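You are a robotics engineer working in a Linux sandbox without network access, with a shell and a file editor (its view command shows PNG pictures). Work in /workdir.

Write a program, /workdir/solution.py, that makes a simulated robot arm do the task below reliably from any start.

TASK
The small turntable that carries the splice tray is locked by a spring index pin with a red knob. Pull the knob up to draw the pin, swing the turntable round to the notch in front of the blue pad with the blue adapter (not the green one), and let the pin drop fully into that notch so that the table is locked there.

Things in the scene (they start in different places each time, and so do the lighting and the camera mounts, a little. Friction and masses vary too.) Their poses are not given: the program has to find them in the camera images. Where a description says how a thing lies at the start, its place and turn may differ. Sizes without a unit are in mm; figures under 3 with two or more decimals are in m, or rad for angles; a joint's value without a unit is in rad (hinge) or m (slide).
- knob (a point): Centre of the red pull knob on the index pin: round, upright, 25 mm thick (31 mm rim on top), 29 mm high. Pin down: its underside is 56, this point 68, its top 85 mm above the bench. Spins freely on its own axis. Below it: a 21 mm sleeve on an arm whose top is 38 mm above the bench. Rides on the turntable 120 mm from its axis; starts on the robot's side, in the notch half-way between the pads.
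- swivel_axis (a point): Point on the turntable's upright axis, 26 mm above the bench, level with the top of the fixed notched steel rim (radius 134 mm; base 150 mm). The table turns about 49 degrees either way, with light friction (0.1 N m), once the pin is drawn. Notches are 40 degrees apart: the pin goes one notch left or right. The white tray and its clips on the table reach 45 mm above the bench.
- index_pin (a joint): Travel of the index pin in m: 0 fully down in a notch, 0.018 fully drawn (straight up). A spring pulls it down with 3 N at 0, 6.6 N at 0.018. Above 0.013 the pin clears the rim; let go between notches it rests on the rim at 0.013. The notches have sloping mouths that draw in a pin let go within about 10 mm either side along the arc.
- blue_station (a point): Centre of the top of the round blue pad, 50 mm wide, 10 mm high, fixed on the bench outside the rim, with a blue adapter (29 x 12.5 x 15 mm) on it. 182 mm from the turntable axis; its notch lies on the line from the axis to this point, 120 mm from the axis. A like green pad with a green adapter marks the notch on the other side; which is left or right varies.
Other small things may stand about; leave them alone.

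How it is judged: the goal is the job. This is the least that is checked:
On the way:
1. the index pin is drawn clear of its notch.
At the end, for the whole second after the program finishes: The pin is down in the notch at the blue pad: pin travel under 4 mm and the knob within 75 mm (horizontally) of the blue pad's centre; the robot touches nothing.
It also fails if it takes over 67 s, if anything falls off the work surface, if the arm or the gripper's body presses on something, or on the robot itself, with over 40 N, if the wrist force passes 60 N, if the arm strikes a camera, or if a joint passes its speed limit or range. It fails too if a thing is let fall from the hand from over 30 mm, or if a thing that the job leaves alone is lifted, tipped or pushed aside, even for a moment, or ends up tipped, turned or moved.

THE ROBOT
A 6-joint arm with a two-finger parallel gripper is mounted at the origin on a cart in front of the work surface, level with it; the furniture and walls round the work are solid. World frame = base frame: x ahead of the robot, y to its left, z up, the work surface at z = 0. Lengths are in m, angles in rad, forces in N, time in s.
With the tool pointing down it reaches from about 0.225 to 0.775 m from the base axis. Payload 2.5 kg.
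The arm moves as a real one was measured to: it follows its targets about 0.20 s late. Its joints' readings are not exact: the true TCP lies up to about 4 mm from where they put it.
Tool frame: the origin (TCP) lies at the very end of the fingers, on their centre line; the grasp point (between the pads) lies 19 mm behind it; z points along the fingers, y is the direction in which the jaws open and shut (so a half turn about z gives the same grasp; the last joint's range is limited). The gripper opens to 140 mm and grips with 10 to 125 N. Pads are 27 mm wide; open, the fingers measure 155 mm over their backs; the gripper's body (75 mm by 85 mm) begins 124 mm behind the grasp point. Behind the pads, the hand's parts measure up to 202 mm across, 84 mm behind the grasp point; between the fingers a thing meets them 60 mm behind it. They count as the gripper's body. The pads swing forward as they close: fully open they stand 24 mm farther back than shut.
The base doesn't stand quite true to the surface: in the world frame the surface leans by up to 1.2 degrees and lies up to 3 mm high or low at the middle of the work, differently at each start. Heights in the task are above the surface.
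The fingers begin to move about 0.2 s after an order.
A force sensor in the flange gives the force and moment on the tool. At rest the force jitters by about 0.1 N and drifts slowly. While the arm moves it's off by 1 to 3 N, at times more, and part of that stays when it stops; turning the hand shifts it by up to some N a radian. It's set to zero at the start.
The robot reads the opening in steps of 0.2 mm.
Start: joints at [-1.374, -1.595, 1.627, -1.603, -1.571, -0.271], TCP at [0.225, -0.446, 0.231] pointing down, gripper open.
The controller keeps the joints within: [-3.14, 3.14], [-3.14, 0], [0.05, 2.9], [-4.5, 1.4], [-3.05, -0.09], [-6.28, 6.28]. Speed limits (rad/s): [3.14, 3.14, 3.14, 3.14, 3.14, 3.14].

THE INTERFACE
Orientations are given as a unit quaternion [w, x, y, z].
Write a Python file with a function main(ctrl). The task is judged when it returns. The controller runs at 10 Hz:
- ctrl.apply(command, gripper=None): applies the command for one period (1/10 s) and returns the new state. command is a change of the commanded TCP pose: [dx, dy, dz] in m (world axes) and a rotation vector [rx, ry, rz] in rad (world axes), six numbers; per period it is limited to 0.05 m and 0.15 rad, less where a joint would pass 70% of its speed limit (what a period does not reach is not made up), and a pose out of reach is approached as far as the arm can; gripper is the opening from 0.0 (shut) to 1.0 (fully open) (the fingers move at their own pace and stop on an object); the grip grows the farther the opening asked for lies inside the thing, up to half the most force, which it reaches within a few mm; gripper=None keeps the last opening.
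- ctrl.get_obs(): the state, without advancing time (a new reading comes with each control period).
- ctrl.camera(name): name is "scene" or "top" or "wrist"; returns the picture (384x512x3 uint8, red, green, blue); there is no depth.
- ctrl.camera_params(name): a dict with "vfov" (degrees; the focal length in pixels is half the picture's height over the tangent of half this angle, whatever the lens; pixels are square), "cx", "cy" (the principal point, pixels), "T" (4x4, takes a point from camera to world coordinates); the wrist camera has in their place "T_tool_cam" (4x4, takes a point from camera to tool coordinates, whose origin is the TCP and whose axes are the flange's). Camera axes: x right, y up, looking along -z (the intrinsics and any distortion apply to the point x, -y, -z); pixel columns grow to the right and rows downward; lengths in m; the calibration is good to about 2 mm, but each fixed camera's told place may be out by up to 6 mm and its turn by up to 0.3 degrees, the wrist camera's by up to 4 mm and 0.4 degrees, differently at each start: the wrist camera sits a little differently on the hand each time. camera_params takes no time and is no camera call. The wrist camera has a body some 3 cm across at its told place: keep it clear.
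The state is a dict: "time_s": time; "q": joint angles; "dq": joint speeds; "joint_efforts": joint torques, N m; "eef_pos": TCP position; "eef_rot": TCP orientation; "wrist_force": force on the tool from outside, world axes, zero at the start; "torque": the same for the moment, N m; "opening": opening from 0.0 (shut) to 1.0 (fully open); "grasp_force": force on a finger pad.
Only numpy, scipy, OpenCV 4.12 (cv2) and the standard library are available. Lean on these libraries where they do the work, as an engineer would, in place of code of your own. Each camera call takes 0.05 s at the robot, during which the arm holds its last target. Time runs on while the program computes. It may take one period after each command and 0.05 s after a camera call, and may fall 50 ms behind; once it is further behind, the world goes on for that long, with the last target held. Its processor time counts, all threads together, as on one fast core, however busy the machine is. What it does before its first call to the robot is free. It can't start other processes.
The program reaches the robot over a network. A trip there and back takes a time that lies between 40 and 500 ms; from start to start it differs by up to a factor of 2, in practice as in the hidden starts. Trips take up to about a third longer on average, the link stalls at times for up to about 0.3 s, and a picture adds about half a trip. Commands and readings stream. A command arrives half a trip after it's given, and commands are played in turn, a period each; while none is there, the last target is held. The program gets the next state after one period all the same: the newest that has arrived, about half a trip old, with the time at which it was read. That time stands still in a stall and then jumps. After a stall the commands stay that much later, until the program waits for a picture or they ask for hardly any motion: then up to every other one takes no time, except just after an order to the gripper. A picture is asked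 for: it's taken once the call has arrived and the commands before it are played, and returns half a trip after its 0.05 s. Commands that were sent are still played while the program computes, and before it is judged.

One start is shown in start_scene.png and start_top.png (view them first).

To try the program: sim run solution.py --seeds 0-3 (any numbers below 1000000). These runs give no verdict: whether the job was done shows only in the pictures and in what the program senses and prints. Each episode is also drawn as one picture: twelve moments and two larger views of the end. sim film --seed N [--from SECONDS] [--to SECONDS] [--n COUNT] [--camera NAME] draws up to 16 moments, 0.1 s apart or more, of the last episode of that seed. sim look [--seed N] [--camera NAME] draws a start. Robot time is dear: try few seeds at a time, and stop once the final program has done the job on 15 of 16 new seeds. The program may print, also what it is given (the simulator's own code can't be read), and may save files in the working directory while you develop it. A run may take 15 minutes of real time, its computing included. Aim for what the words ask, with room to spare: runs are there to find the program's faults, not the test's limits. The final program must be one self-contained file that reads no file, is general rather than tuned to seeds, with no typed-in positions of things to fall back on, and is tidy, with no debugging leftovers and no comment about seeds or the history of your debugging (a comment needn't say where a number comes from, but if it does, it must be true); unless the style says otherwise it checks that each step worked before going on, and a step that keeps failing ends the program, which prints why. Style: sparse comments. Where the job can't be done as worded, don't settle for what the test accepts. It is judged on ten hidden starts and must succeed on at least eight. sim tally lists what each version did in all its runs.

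View /workdir/start_scene.png

View /workdir/start_top.png

```bash
cd /workdir; ls -la; sim --help; sim run --help; sim look --help; sim film --help
```

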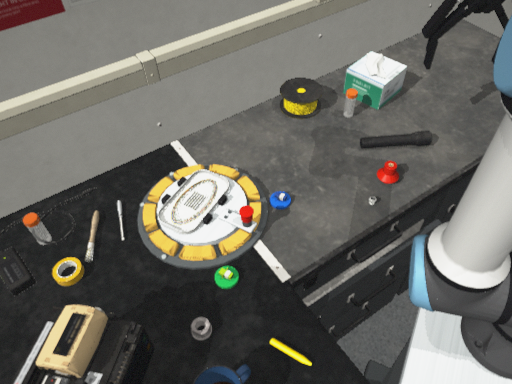

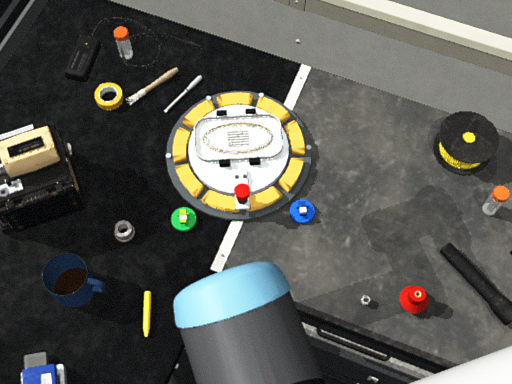

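```text
total 668
drwxr-xr-x  3 agent agent   4096 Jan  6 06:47 .
drwxr-xr-x 23 root  root    4096 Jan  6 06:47 ..
drwxr-xr-x  2 agent agent   4096 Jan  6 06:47 pics
-rw-r--r--  1 agent agent 305975 Jan  1  1970 start_scene.png
-rw-r--r--  1 agent agent 361748 Jan  1  1970 start_top.png
usage: sim [-h] {run,look,film,tally} ...

positional arguments:
  {run,look,film,tally}

options:
  -h, --help            show this help message and exit
usage: sim run [-h] [--seeds SEEDS] [--film] program

positional arguments:
  program

options:
  -h, --help     show this help message and exit
  --seeds SEEDS
  --film
usage: sim look [-h] [--seed SEED] [--camera CAMERA]

options:
  -h, --help       show this help message and exit
  --seed SEED
  --camera CAMERA
usage: sim film [-h] [--seed SEED] [--from START] [--to STOP] [--n N]
                [--camera CAMERA]

options:
  -h, --help       show this help message and exit
  --seed SEED
  --from START
  --to STOP
  --n N
  --camera CAMERA
```

```bash
cd /workdir; mkdir -p d; cat > probe.py <<'E'
import numpy as np, cv2, pickle, time, os
def main(ctrl):
    o=ctrl.get_obs(); print(o)
    D={'obs':o}
    for n in ('scene','top','wrist'):
        D[n]=ctrl.camera(n); D[n+'_p']=ctrl.camera_params(n); print(n,D[n+'_p'], ctrl.get_obs()['time_s'])
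    for i in range(3): print(ctrl.apply([0]*6)['time_s'])
    k=len(os.listdir('d'))
    pickle.dump(D,open('d/p%d.pkl'%k,'wb'))
E
sim run probe.py --seeds 0-3; ls d pics
```

```text
seed 0: ran (3.63 s)
  peaks (forces smoothed over 0.04 s; joint_speed as a share of its limit): {'wrist_N': 0.03, 'joint_speed': 0.0}
  printed:
    {'time_s': 0.0, 'q': array([-1.374324, -1.594512,  1.627248, -1.603488, -1.5708  , -0.271368]), 'dq': array([ 1.76264517e-04, -1.25665655e-04, -8.84022258e-04, -5.11053838e-04,
           -5.96628281e-04,  4.09502370e-06]), 'joint_efforts': array([-2.09974560e-01, -2.22969442e+01, -2.37239887e+01, -2.65151820e+00,
           -1.08391599e-02,  1.68829490e-03]), 'eef_pos': array([ 0.22545311, -0.44627132,  0.23117984]), 'eef_rot': array([-1.49985000e-05,  8.51751059e-01, -5.23946689e-01, -1.64205449e-05]), 'wrist_force': array([0., 0., 0.]), 'torque': array([-4.91877605e-05, -6.92087504e-04,  4.18650929e-04]), 'grasp_force': 0.0, 'opening': 1.0006857142857142}
    scene {'vfov': 47.95761046599016, 'cx': 261.27673492378136, 'cy': 192.01179956401754, 'T': array([[-0.9090659 ,  0.31179553, -0.27637425,  0.25210947],
           [-0.41618582, -0.71090548,  0.56692395,  0.45824496],
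           [-0.01971162,  0.63039428,  0.77602481,  0.79400884],
           [ 0.        ,  0.        ,  0.        ,  1.        ]])} 0.4083
    top {'vfov': 30.796209793988012, 'cx': 256.33505300924224, 'cy': 188.74865049093432, 'T': array([[-0.21199662,  0.88810544, -0.40783104,  0.00653863],
           [-0.97723741, -0.19607694,  0.08099931,  0.0645149 ],
           [-0.00803034,  0.41571933,  0.90945751,  1.26908356],
           [ 0.        ,  0.        ,  0.        ,  1.        ]])} 1.0
    wrist {'vfov': 54.68201498087173, 'cx': 246.24212819883564, 'cy': 185.59138122195546, 'T_tool_cam': array([[-5.85913255e-04,  9.73285147e-01,  2.29598953e-01,
             7.57303564e-02],
           [ 9.99999693e-01,  6.89656975e-04, -3.71603676e-04,
            -1.05643151e-02],
           [-5.20020858e-04,  2.29598665e-01, -9.73285252e-01,
            -2.23740416e-01],
           [ 0.00000000e+00,  0.00000000e+00,  0.00000000e+00,
             1.00000000e+00]])} 1.6667
    1.775
    1.85
    1.9333
seed 1: ran (3.69 s)
  peaks (forces smoothed over 0.04 s; joint_speed as a share of its limit): {'wrist_N': 0.02, 'joint_speed': 0.0}
  printed:
    {'time_s': 0.0, 'q': array([-1.3743  , -1.594488,  1.6272  , -1.603524, -1.570788, -0.271284]), 'dq': array([-5.69470605e-04,  9.33228654e-05, -4.29920560e-04, -2.83949205e-04,
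            4.26834839e-04,  5.67074185e-04]), 'joint_efforts': array([ 3.52365003e-01, -2.26784034e+01, -2.36965136e+01, -2.63358847e+00,
            2.87653768e-02,  3.85159401e-03]), 'eef_pos': array([ 0.22547395, -0.44629564,  0.23119548]), 'eef_rot': array([ 2.91275580e-06,  8.51735341e-01, -5.23972241e-01,  8.38224740e-06]), 'wrist_force': array([0., 0., 0.]), 'torque': array([0.00802169, 0.00534748, 0.00302266]), 'grasp_force': 0.0, 'opening': 1.0006857142857142}
    scene {'vfov': 47.95761046599016, 'cx': 261.27673492378136, 'cy': 192.01179956401754, 'T': array([[-0.87971142,  0.37540716, -0.29185146,  0.28108785],
           [-0.47536839, -0.67944715,  0.55890649,  0.48630098],
           [ 0.01151986,  0.63041338,  0.77617412,  0.79167216],
           [ 0.        ,  0.        ,  0.        ,  1.        ]])} 0.4
    top {'vfov': 30.796209793988012, 'cx': 256.33505300924224, 'cy': 188.74865049093432, 'T': array([[-0.26478633,  0.88988315, -0.37147838,  0.02681515],
           [-0.96429318, -0.24641776,  0.09704102,  0.06932691],
           [-0.0051837 ,  0.3839092 ,  0.9233563 ,  1.26860488],
           [ 0.        ,  0.        ,  0.        ,  1.        ]])} 1.0583
    wrist {'vfov': 54.68201498087173, 'cx': 246.24212819883564, 'cy': 185.59138122195546, 'T_tool_cam': array([[-5.85913255e-04,  9.73285147e-01,  2.29598953e-01,
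             7.57303567e-02],
           [ 9.99999693e-01,  6.89656975e-04, -3.71603676e-04,
            -1.05647331e-02],
           [-5.20020858e-04,  2.29598665e-01, -9.73285252e-01,
            -2.23742716e-01],
           [ 0.00000000e+00,  0.00000000e+00,  0.00000000e+00,
             1.00000000e+00]])} 1.6583
    1.8167
    1.9167
    1.9917
seed 2: ran (4.32 s)
  peaks (forces smoothed over 0.04 s; joint_speed as a share of its limit): {'wrist_N': 0.02, 'joint_speed': 0.0}
  printed:
    {'time_s': 0.0, 'q': array([-1.374252, -1.594488,  1.627224, -1.603488, -1.570824, -0.27126 ]), 'dq': array([-4.99238612e-04, -3.46009355e-04,  1.48882647e-04, -3.72234332e-05,
           -1.46731038e-04, -1.36267867e-04]), 'joint_efforts': array([-3.40197501e-01, -2.22219920e+01, -2.37283061e+01, -2.65512558e+00,
           -1.86471659e-02, -2.99572262e-03]), 'eef_pos': array([ 0.22547914, -0.4462667 ,  0.23118008]), 'eef_rot': array([-6.83457907e-06,  8.51741628e-01, -5.23962020e-01, -2.52181737e-05]), 'wrist_force': array([0., 0., 0.]), 'torque': array([-0.00012314,  0.00116538,  0.0008788 ]), 'grasp_force': 0.0, 'opening': 1.0006857142857142}
    scene {'vfov': 47.95761046599016, 'cx': 261.27673492378136, 'cy': 192.01179956401754, 'T': array([[-0.8875193 ,  0.35444551, -0.29441106,  0.24436437],
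           [-0.46069386, -0.69426309,  0.55295563,  0.45569527],
           [-0.0084061 ,  0.62639216,  0.77946276,  0.79962735],
           [ 0.        ,  0.        ,  0.        ,  1.        ]])} 0.55
    top {'vfov': 30.796209793988012, 'cx': 256.33505300924224, 'cy': 188.74865049093432, 'T': array([[-0.23680122,  0.88368123, -0.40377303, -0.01238657],
           [-0.9711501 , -0.22733558,  0.07201406,  0.04253634],
           [-0.0281545 ,  0.40917723,  0.91202046,  1.2881787 ],
           [ 0.        ,  0.        ,  0.        ,  1.        ]])} 1.3417
    wrist {'vfov': 54.68201498087173, 'cx': 246.24212819883564, 'cy': 185.59138122195546, 'T_tool_cam': array([[-5.85913255e-04,  9.73285147e-01,  2.29598953e-01,
             7.57267356e-02],
           [ 9.99999693e-01,  6.89656975e-04, -3.71603676e-04,
            -1.05598137e-02],
           [-5.20020858e-04,  2.29598665e-01, -9.73285252e-01,
            -2.23747859e-01],
           [ 0.00000000e+00,  0.00000000e+00,  0.00000000e+00,
             1.00000000e+00]])} 2.125
    2.175
    2.275
    2.475
seed 3: ran (4.54 s)
  peaks (forces smoothed over 0.04 s; joint_speed as a share of its limit): {'wrist_N': 0.02, 'joint_speed': 0.0}
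  printed:
    {'time_s': 0.0, 'q': array([-1.374288, -1.594488,  1.6272  , -1.6035  , -1.570752, -0.271296]), 'dq': array([-1.80612473e-04,  2.11612151e-04,  3.86801495e-04,  6.96912145e-05,
           -2.68408962e-04, -1.58927481e-04]), 'joint_efforts': array([-4.89565785e-01, -2.27044336e+01, -2.36970045e+01, -2.62875993e+00,
           -4.42974405e-02, -6.36177093e-04]), 'eef_pos': array([ 0.22548984, -0.44628242,  0.23119308]), 'eef_rot': array([-1.81270065e-05,  8.51741628e-01, -5.23962020e-01,  1.34149804e-05]), 'wrist_force': array([0., 0., 0.]), 'torque': array([-0.00631503,  0.00098911,  0.00481411]), 'grasp_force': 0.0, 'opening': 1.0006857142857142}
    scene {'vfov': 47.95761046599016, 'cx': 261.27673492378136, 'cy': 192.01179956401754, 'T': array([[-0.87923358,  0.36427262, -0.30700777,  0.2409311 ],
           [-0.47635554, -0.68011099,  0.55725616,  0.47384718],
           [-0.0058062 ,  0.63620319,  0.77149971,  0.79338982],
           [ 0.        ,  0.        ,  0.        ,  1.        ]])} 0.6
    top {'vfov': 30.796209793988012, 'cx': 256.33505300924224, 'cy': 188.74865049093432, 'T': array([[-0.21482689,  0.88616621, -0.41055921, -0.0179725 ],
           [-0.97658742, -0.19974985,  0.07985613,  0.05263358],
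           [-0.01124334,  0.4181022 ,  0.90833041,  1.27171183],
           [ 0.        ,  0.        ,  0.        ,  1.        ]])} 1.5667
    wrist {'vfov': 54.68201498087173, 'cx': 246.24212819883564, 'cy': 185.59138122195546, 'T_tool_cam': array([[-5.85913255e-04,  9.73285147e-01,  2.29598953e-01,
             7.57292142e-02],
           [ 9.99999693e-01,  6.89656975e-04, -3.71603676e-04,
            -1.05626742e-02],
           [-5.20020858e-04,  2.29598665e-01, -9.73285252e-01,
            -2.23741466e-01],
           [ 0.00000000e+00,  0.00000000e+00,  0.00000000e+00,
             1.00000000e+00]])} 2.4167
    2.5
    2.6
    2.7167
seed 0 drawn, picture: /workdir/pics/film_4_0.png
seed 1 drawn, picture: /workdir/pics/film_4_1.png
seed 2 drawn, picture: /workdir/pics/film_4_2.png
seed 3 drawn, picture: /workdir/pics/film_4_3.png
4 run
d:
p0.pkl
p1.pkl
p2.pkl
p3.pkl

pics:
film_4_0.png
film_4_1.png
film_4_2.png
film_4_3.png
```

```bash
cd /workdir; cat > v.py <<'E'
import pickle,cv2,numpy as np
rows=[]
for k in range(4):
    D=pickle.load(open('d/p%d.pkl'%k,'rb'))
    rows.append(np.hstack([D[n] for n in('scene','top','wrist')]))
cv2.imwrite('a.png',np.vstack(rows)[:,:,::-1])
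E
python3 v.py
```

View /workdir/a.png

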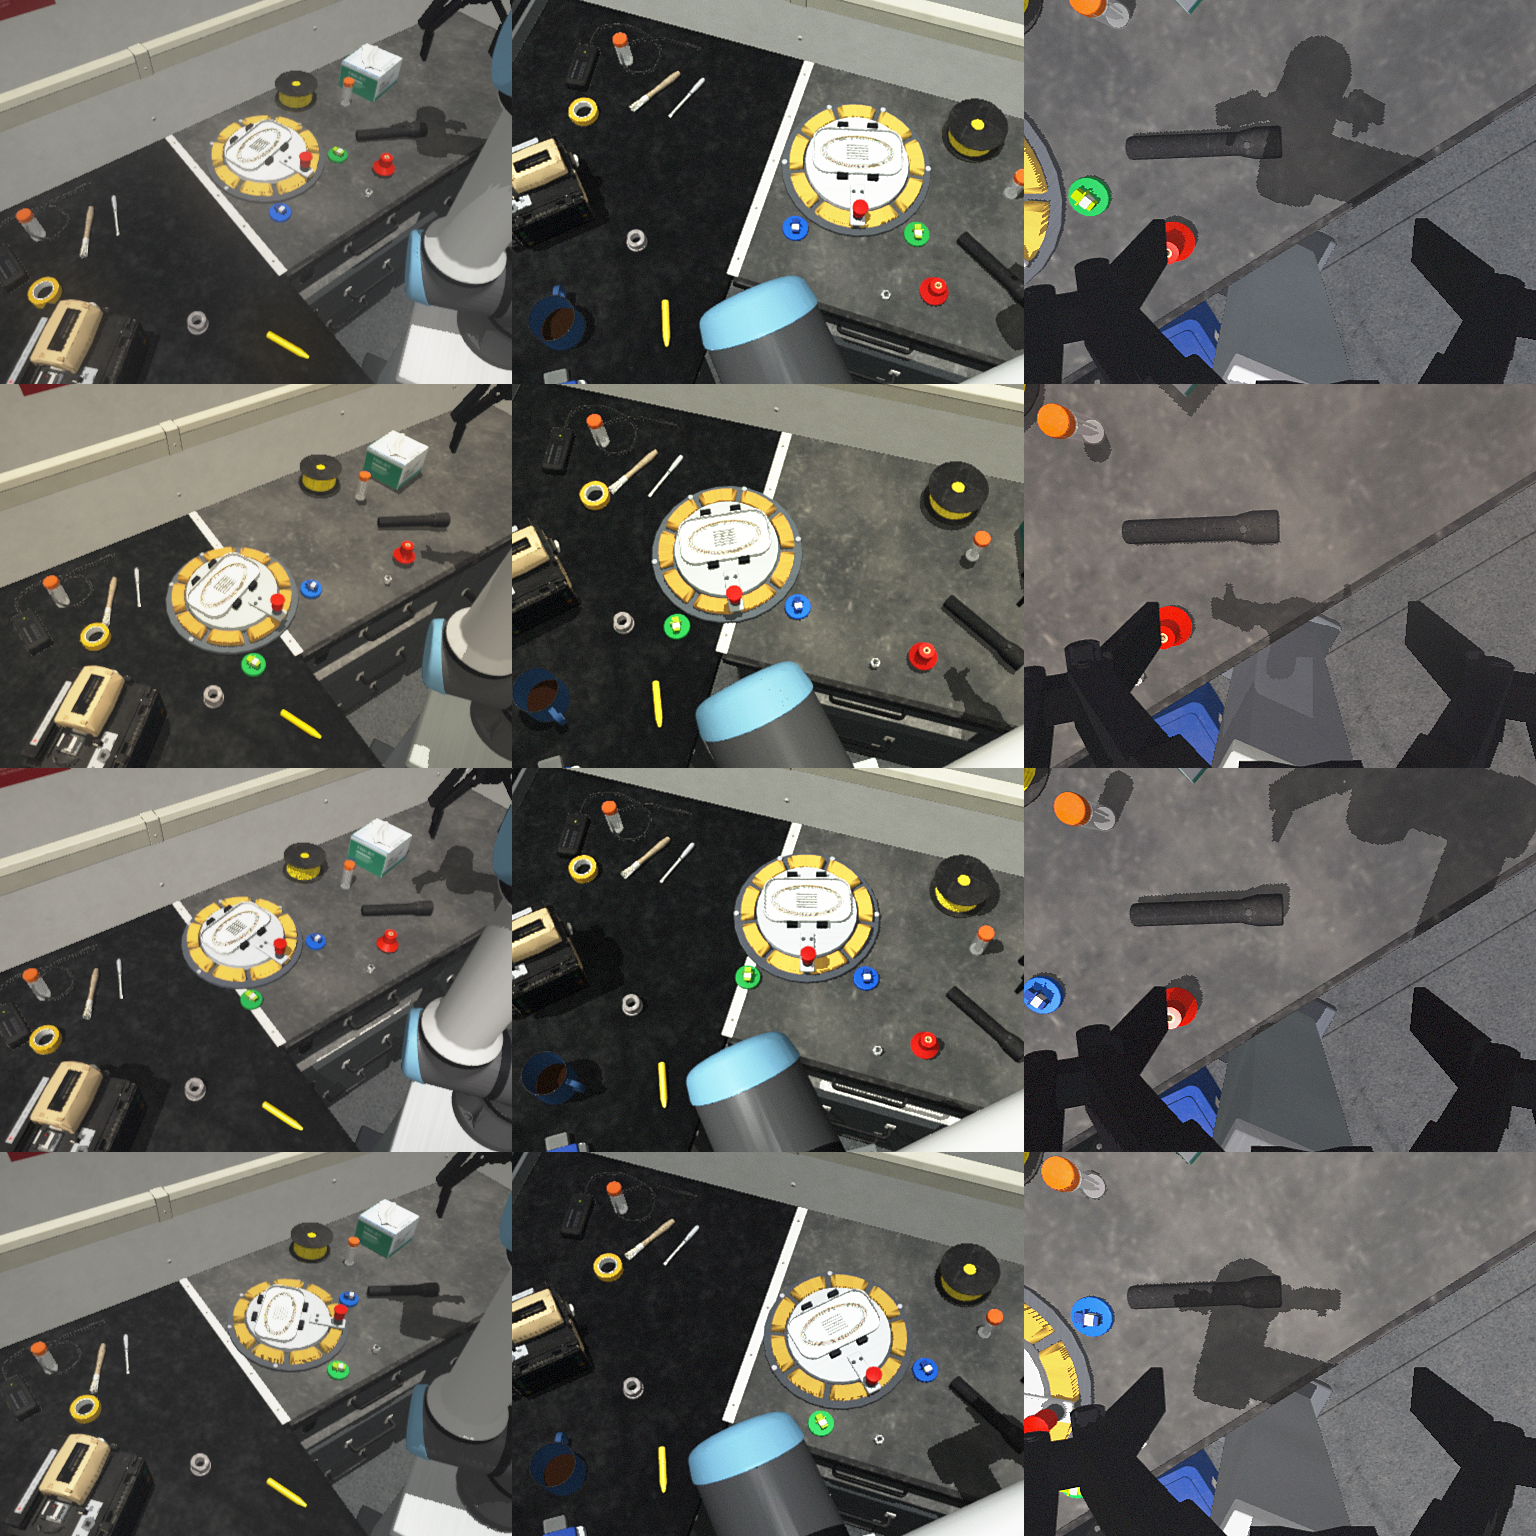

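```bash
cd /workdir; cat > c.py <<'E'
import pickle,cv2,numpy as np
def masks(img):
    h,s,v=cv2.split(cv2.cvtColor(img,cv2.COLOR_RGB2HSV))
    return dict(red=((h<6)|(h>172))&(s>140)&(v>60), blue=(h>98)&(h<122)&(s>120)&(v>70), green=(h>52)&(h<82)&(s>110)&(v>60))
def back(p,uv,z):
    f=192/np.tan(np.radians(p['vfov'])/2);T=p['T']
    d=T[:3,:3]@np.array([(uv[0]-p['cx'])/f,-(uv[1]-p['cy'])/f,-1]);s=(z-T[2,3])/d[2]
    return T[:3,3]+s*d,s/f
for k in range(4):
    D=pickle.load(open('d/p%d.pkl'%k,'rb'))
    for n in('scene','top'):
        for c,m in masks(D[n]).items():
            N,l,st,ce=cv2.connectedComponentsWithStats(m.astype('u1'))
            for i in range(1,N):
                if st[i,4]>30:
                    P,mm=back(D[n+'_p'],ce[i],.072 if c=='red' else .01)
                    print(k,n,c,st[i],P.round(4),round(st[i,4]*mm*mm*1e6),np.median(cv2.cvtColor(D[n],cv2.COLOR_RGB2HSV)[l==i],axis=0))
E
python3 c.py
```

```text
0 scene red [  0   0  50  20 482] [ 1.5959 -0.4721  0.072 ] 5507 [179. 146.  96.]
0 scene red [299 151  13  16 148] [ 0.4585 -0.1996  0.072 ] 779 [  2.  187.  229.5]
0 scene red [373 153  22  23 355] [ 0.2882 -0.2503  0.072 ] 1800 [  2. 209. 201.]
0 scene blue [269 203  22  19 254] [ 0.4683 -0.076   0.01  ] 1285 [110. 173. 213.]
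0 scene green [339  66  38  35 432] [ 0.434  -0.5977  0.01  ] 3665 [ 78. 129.  98.]
0 scene green [328 149  20  14 164] [ 0.4061 -0.2941  0.01  ] 1022 [ 66. 163. 174.]
0 top red [341 200  16  18 221] [ 0.468  -0.1997  0.072 ] 766 [  1. 218. 248.]
0 top red [407 277  30  29 618] [ 0.2863 -0.2845  0.072 ] 1927 [  1. 224. 230.]
0 top blue [270 216  26  25 470] [ 0.4786 -0.08    0.01  ] 1761 [108. 211. 241.]
0 top blue [ 41 285  12  12  87] [0.4513 0.3807 0.01  ] 303 [107. 145. 134.]
0 top blue [ 46 298  14  10  52] [0.4256 0.3706 0.01  ] 178 [107. 163.  73.]
0 top blue [ 49 380  16   4  40] [0.2797 0.3737 0.01  ] 125 [112.  181.  179.5]
0 top green [391 222  27  25 395] [ 0.4148 -0.3035  0.01  ] 1462 [ 67. 187. 210.]
1 scene red [ 19   0  48  12 289] [ 1.5781 -0.378   0.072 ] 3128 [178. 181. 101.]
1 scene red [393 157  23  23 357] [ 0.3006 -0.2462  0.072 ] 1816 [  2. 218. 208.]
1 scene red [270 209  14  18 183] [0.4919 0.0119 0.072 ] 770 [  2. 218. 246.]
1 scene blue [300 196  22  19 279] [ 0.4584 -0.0961  0.01  ] 1450 [107. 193. 205.]
1 scene green [363  68  39  37 516] [ 0.4507 -0.5964  0.01  ] 4406 [ 76. 137.  92.]
1 scene green [241 269  25  24 367] [0.4796 0.1341 0.01  ] 1462 [ 66. 176. 201.]
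1 top red [214 202  17  18 226] [0.4847 0.0158 0.072 ] 762 [  2. 215. 253.]
1 top red [396 258  30  29 612] [ 0.2815 -0.2767  0.072 ] 1915 [  2. 223. 224.]
1 top blue [273 210  26  26 476] [ 0.4508 -0.0976  0.01  ] 1748 [107. 199. 249.]
1 top blue [ 36 323  17  16 142] [0.3686 0.3806 0.01  ] 463 [106. 139. 135.]
1 top green [509 137   3  40  67] [ 0.4677 -0.5697  0.01  ] 266 [ 76. 159.  66.]
1 top green [151 229  28  27 441] [0.4727 0.1338 0.01  ] 1585 [ 66. 186. 225.]
2 scene red [  0   0  70  20 645] [ 1.5863 -0.4067  0.072 ] 7169 [178. 182. 100.]
2 scene red [376 161  23  24 352] [ 0.2919 -0.2343  0.072 ] 1751 [  2. 220. 222.]
2 scene red [274 171  12  16 155] [ 0.5019 -0.1151  0.072 ] 764 [  1. 220. 225.]
2 scene blue [306 165  20  17 235] [ 0.4526 -0.2144  0.01  ] 1383 [109. 201. 204.]
2 scene green [347  72  38  37 529] [ 0.443  -0.5753  0.01  ] 4394 [ 78. 147. 119.]
2 scene green [240 221  23  21 256] [0.5103 0.0074 0.01  ] 1218 [ 68.  182.5 184. ]
2 top red [289 178  15  18 208] [ 0.512  -0.1277  0.072 ] 761 [  1. 221. 242.]
2 top red [398 264  29  28 583] [ 0.2867 -0.2836  0.072 ] 1885 [  1. 226. 238.]
2 top blue [341 198  26  25 453] [ 0.4609 -0.233   0.01  ] 1766 [109. 211. 238.]
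2 top blue [ 53 311  16  12 100] [0.3906 0.3575 0.01  ] 351 [107.  142.   97.5]
2 top blue [ 34 375  32   9 157] [0.2763 0.3849 0.01  ] 511 [112. 179. 196.]
2 top green [223 198  26  23 367] [ 0.5197 -0.0071  0.01  ] 1447 [ 67. 186. 212.]
3 scene red [  8   0  38   9 188] [ 1.6482 -0.3985  0.072 ] 2194 [178.5 173.   88. ]
3 scene red [334 152  14  17 160] [ 0.4145 -0.2184  0.072 ] 851 [  1.  214.  222.5]
3 scene blue [339 139  20  16 198] [ 0.4272 -0.3281  0.01  ] 1306 [108. 195. 179.]
3 scene green [355  69  37  37 502] [ 0.4493 -0.5961  0.01  ] 4308 [ 78. 133.  82.]
3 scene green [327 209  22  19 227] [ 0.3654 -0.1005  0.01  ] 1129 [ 68. 186. 213.]
3 top red [354 215  16  18 227] [ 0.4136 -0.2264  0.072 ] 776 [  1. 217. 242.]
3 top blue [400 206  26  25 442] [ 0.4245 -0.3417  0.01  ] 1680 [109. 209. 229.]
3 top blue [ 43 280   8  10  58] [0.4454 0.3697 0.01  ] 205 [108.  145.  136.5]
3 top blue [ 30 375  35   9 190] [0.2673 0.3778 0.01  ] 598 [112. 180. 183.]
3 top green [296 258  26  27 411] [ 0.3622 -0.1169  0.01  ] 1464 [ 68. 180. 231.]
```

```bash
cd /workdir; cat > exp.py <<'E'
import numpy as np, cv2, pickle, os, itertools
from scipy.spatial.transform import Rotation as Rot
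def masks(img):
    h,s,v=cv2.split(cv2.cvtColor(img,cv2.COLOR_RGB2HSV))
    return dict(red=((h<6)|(h>172))&(s>140)&(v>60), blue=(h>98)&(h<122)&(s>120)&(v>70), green=(h>52)&(h<82)&(s>110)&(v>60))
def back(p,uv,z):
    f=192/np.tan(np.radians(p['vfov'])/2);T=p['T']
    d=T[:3,:3]@np.array([(uv[0]-p['cx'])/f,-(uv[1]-p['cy'])/f,-1]);s=(z-T[2,3])/d[2]
    return T[:3,3]+s*d,s/f
def q2r(q): return Rot.from_quat(np.r_[q[1:],q[0]])
def down(yaw): return Rot.from_euler('z',yaw)*Rot.from_euler('x',np.pi)
def main(ctrl):
    o=ctrl.get_obs(); S=dict(p=o['eef_pos'].copy(),R=q2r(o['eef_rot']))
    log=[]
    def step(p,R=None,g=None):
        R=R or S['R'] if R is None else R
        o=ctrl.apply(np.r_[p-S['p'],(R*S['R'].inv()).as_rotvec()],g); S['p']=np.array(p);S['R']=R
        log.append((o,S['p'].copy())); return o
    def move(p,R,v=.25,w=1.0,g=None):
        p0,R0=S['p'],S['R']; rv=(R*R0.inv()).as_rotvec()
        n=int(np.ceil(max(np.linalg.norm(p-p0)/v,np.linalg.norm(rv)/w)*15))+1
        for i in range(1,n+1):
            s=i/n;s=s*s*(3-2*s); step(p0+s*(p-p0),Rot.from_rotvec(s*rv)*R0,g)
    def wait(n):
        for i in range(n): o=step(S['p'],S['R'])
        return o
    img=ctrl.camera('top');P=ctrl.camera_params('top');C={}
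    for c,m in masks(img).items():
        N,l,st,ce=cv2.connectedComponentsWithStats(m.astype('u1'))
        C[c]=[back(P,ce[i],.072 if c=='red' else .01)[0][:2] for i in range(1,N) if st[i,4]>100]
    n=np.linalg.norm
    k,b,g=min(itertools.product(C['red'],C['blue'],C['green']),key=lambda t:abs(n(t[0]-t[1])-.119)+abs(n(t[0]-t[2])-.119)+abs(n(t[1]-t[2])-.234))
    u=np.array([(b-g)[1],-(b-g)[0]]);u/=n(u);u*=np.sign(u[0]);yaw=np.arctan2(u[1],u[0]);print(k,b,g,yaw)
    V=[]
    move(np.r_[k-.06*u,.23],down(yaw))
    for off,z,dy in((.07,.2,0),(.05,.13,0),(.03,.13,1.5),(.03,.13,0),(.03,.13,-1.5),(0,.12,0)):
        y=yaw+dy
        move(np.r_[k-off*np.array([np.cos(y),np.sin(y)]),z],down(y)); wait(6)
        im=ctrl.camera('wrist');o=wait(1);V.append((im,o));print(o['time_s'],(o['eef_pos']-S['p'])*1e3,(q2r(o['eef_rot'])*S['R'].inv()).as_rotvec(),o['wrist_force'])
    for g in (.5,.3,0.):
        step(S['p'],S['R'],g);wait(14);im=ctrl.camera('wrist');o=wait(1);V.append((im,o))
    pickle.dump(dict(V=V,P=ctrl.camera_params('wrist'),log=log,k=k,b=b,yaw=yaw),open('d/w%d.pkl'%len(os.listdir('d')),'wb'))
E
sim run exp.py --seeds 0-1; ls d; cat > v.py <<'E'
import pickle,cv2,numpy as np
D=pickle.load(open('d/w4.pkl','rb'))
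I=[v[0] for v in D['V']]
cv2.imwrite('a.png',np.vstack([np.hstack(I[i:i+3]) for i in (0,3,6)])[:,:,::-1])
E
python3 v.py
```

View /workdir/a.png

```text
seed 0: ran (29.77 s)
  peaks (forces smoothed over 0.04 s; joint_speed as a share of its limit): {'wrist_N': 0.85, 'joint_speed': 0.31}
  printed:
    [ 0.46799415 -0.19967092] [ 0.47867494 -0.07991812] [ 0.41482186 -0.30357056] -0.2781028319463902
    4.1917 [-0.0002058  -0.03929852  0.03060422] [-5.42531932e-05 -3.68309304e-05 -8.11685526e-05] [-7.39947601 -1.63544409 -0.02657116]
    6.1833 [ 0.01304803 -0.03351166  0.02662893] [-6.13504215e-05 -4.69915856e-05 -9.31686466e-05] [-7.24228796 -1.62534272  0.09323492]
    9.95 [0.02407214 0.00232491 0.0275125 ] [ 3.96421511e-05 -4.01833313e-05  2.83204984e-06] [ -9.42297896 -13.50357126   0.16012113]
    13.7333 [ 0.03779346 -0.0074558   0.02528328] [-4.04968455e-05 -8.03727254e-05 -9.16716255e-06] [-6.82566879 -1.82104553  0.20203698]
    17.4833 [-0.00119184 -0.00642188 -0.00051958] [ 9.83384347e-06  6.19823332e-05 -4.51672742e-05] [ 4.82992958 -3.0459506  -0.48571587]
    21.25 [-0.00108208  0.00539508  0.01211645] [ 6.20503633e-06 -2.49063340e-05  1.48321057e-05] [-6.88090806 -1.29516842 -0.24475786]
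seed 1: ran (30.67 s)
  peaks (forces smoothed over 0.04 s; joint_speed as a share of its limit): {'wrist_N': 0.86, 'joint_speed': 0.31}
  printed:
    [0.48474871 0.01583899] [ 0.45085755 -0.09762172] [0.47278971 0.13373906] -0.09451394192296671
    5.2583 [-0.00401637  0.02401854  0.02133383] [-7.77959947e-06 -1.40932475e-05  4.99418942e-05] [2.40402833 5.53382468 0.61088117]
    7.2 [-0.01926611  0.014008   -0.0119312 ] [1.75383160e-05 7.84747978e-05 4.99420705e-05] [2.59254733 5.43554211 0.34409563]
    10.9667 [0.0020003  0.00396316 0.0051126 ] [-3.85022355e-05 -2.92804942e-05  1.39413740e-05] [-3.58234943 11.10208662  0.09387001]
    14.7667 [-0.00700074 -0.02448194  0.01625055] [-8.02275036e-05 -7.46913048e-06  3.79408759e-05] [2.6913663  5.47548516 0.0591946 ]
    18.4583 [ 0.00198548  0.02053282 -0.00859253] [4.94997708e-05 2.36571152e-05 6.19412065e-05] [-2.89145264 -1.12931514  0.40551022]
    22.3417 [-0.01563891  0.02710623 -0.01713492] [1.31602268e-05 6.71479841e-05 6.19420484e-05] [2.6368603  5.81560241 0.21431114]
seed 0 drawn, picture: /workdir/pics/film_6_0.png
seed 1 drawn, picture: /workdir/pics/film_6_1.png
2 run
p0.pkl
p1.pkl
p2.pkl
p3.pkl
w4.pkl
w5.pkl
```

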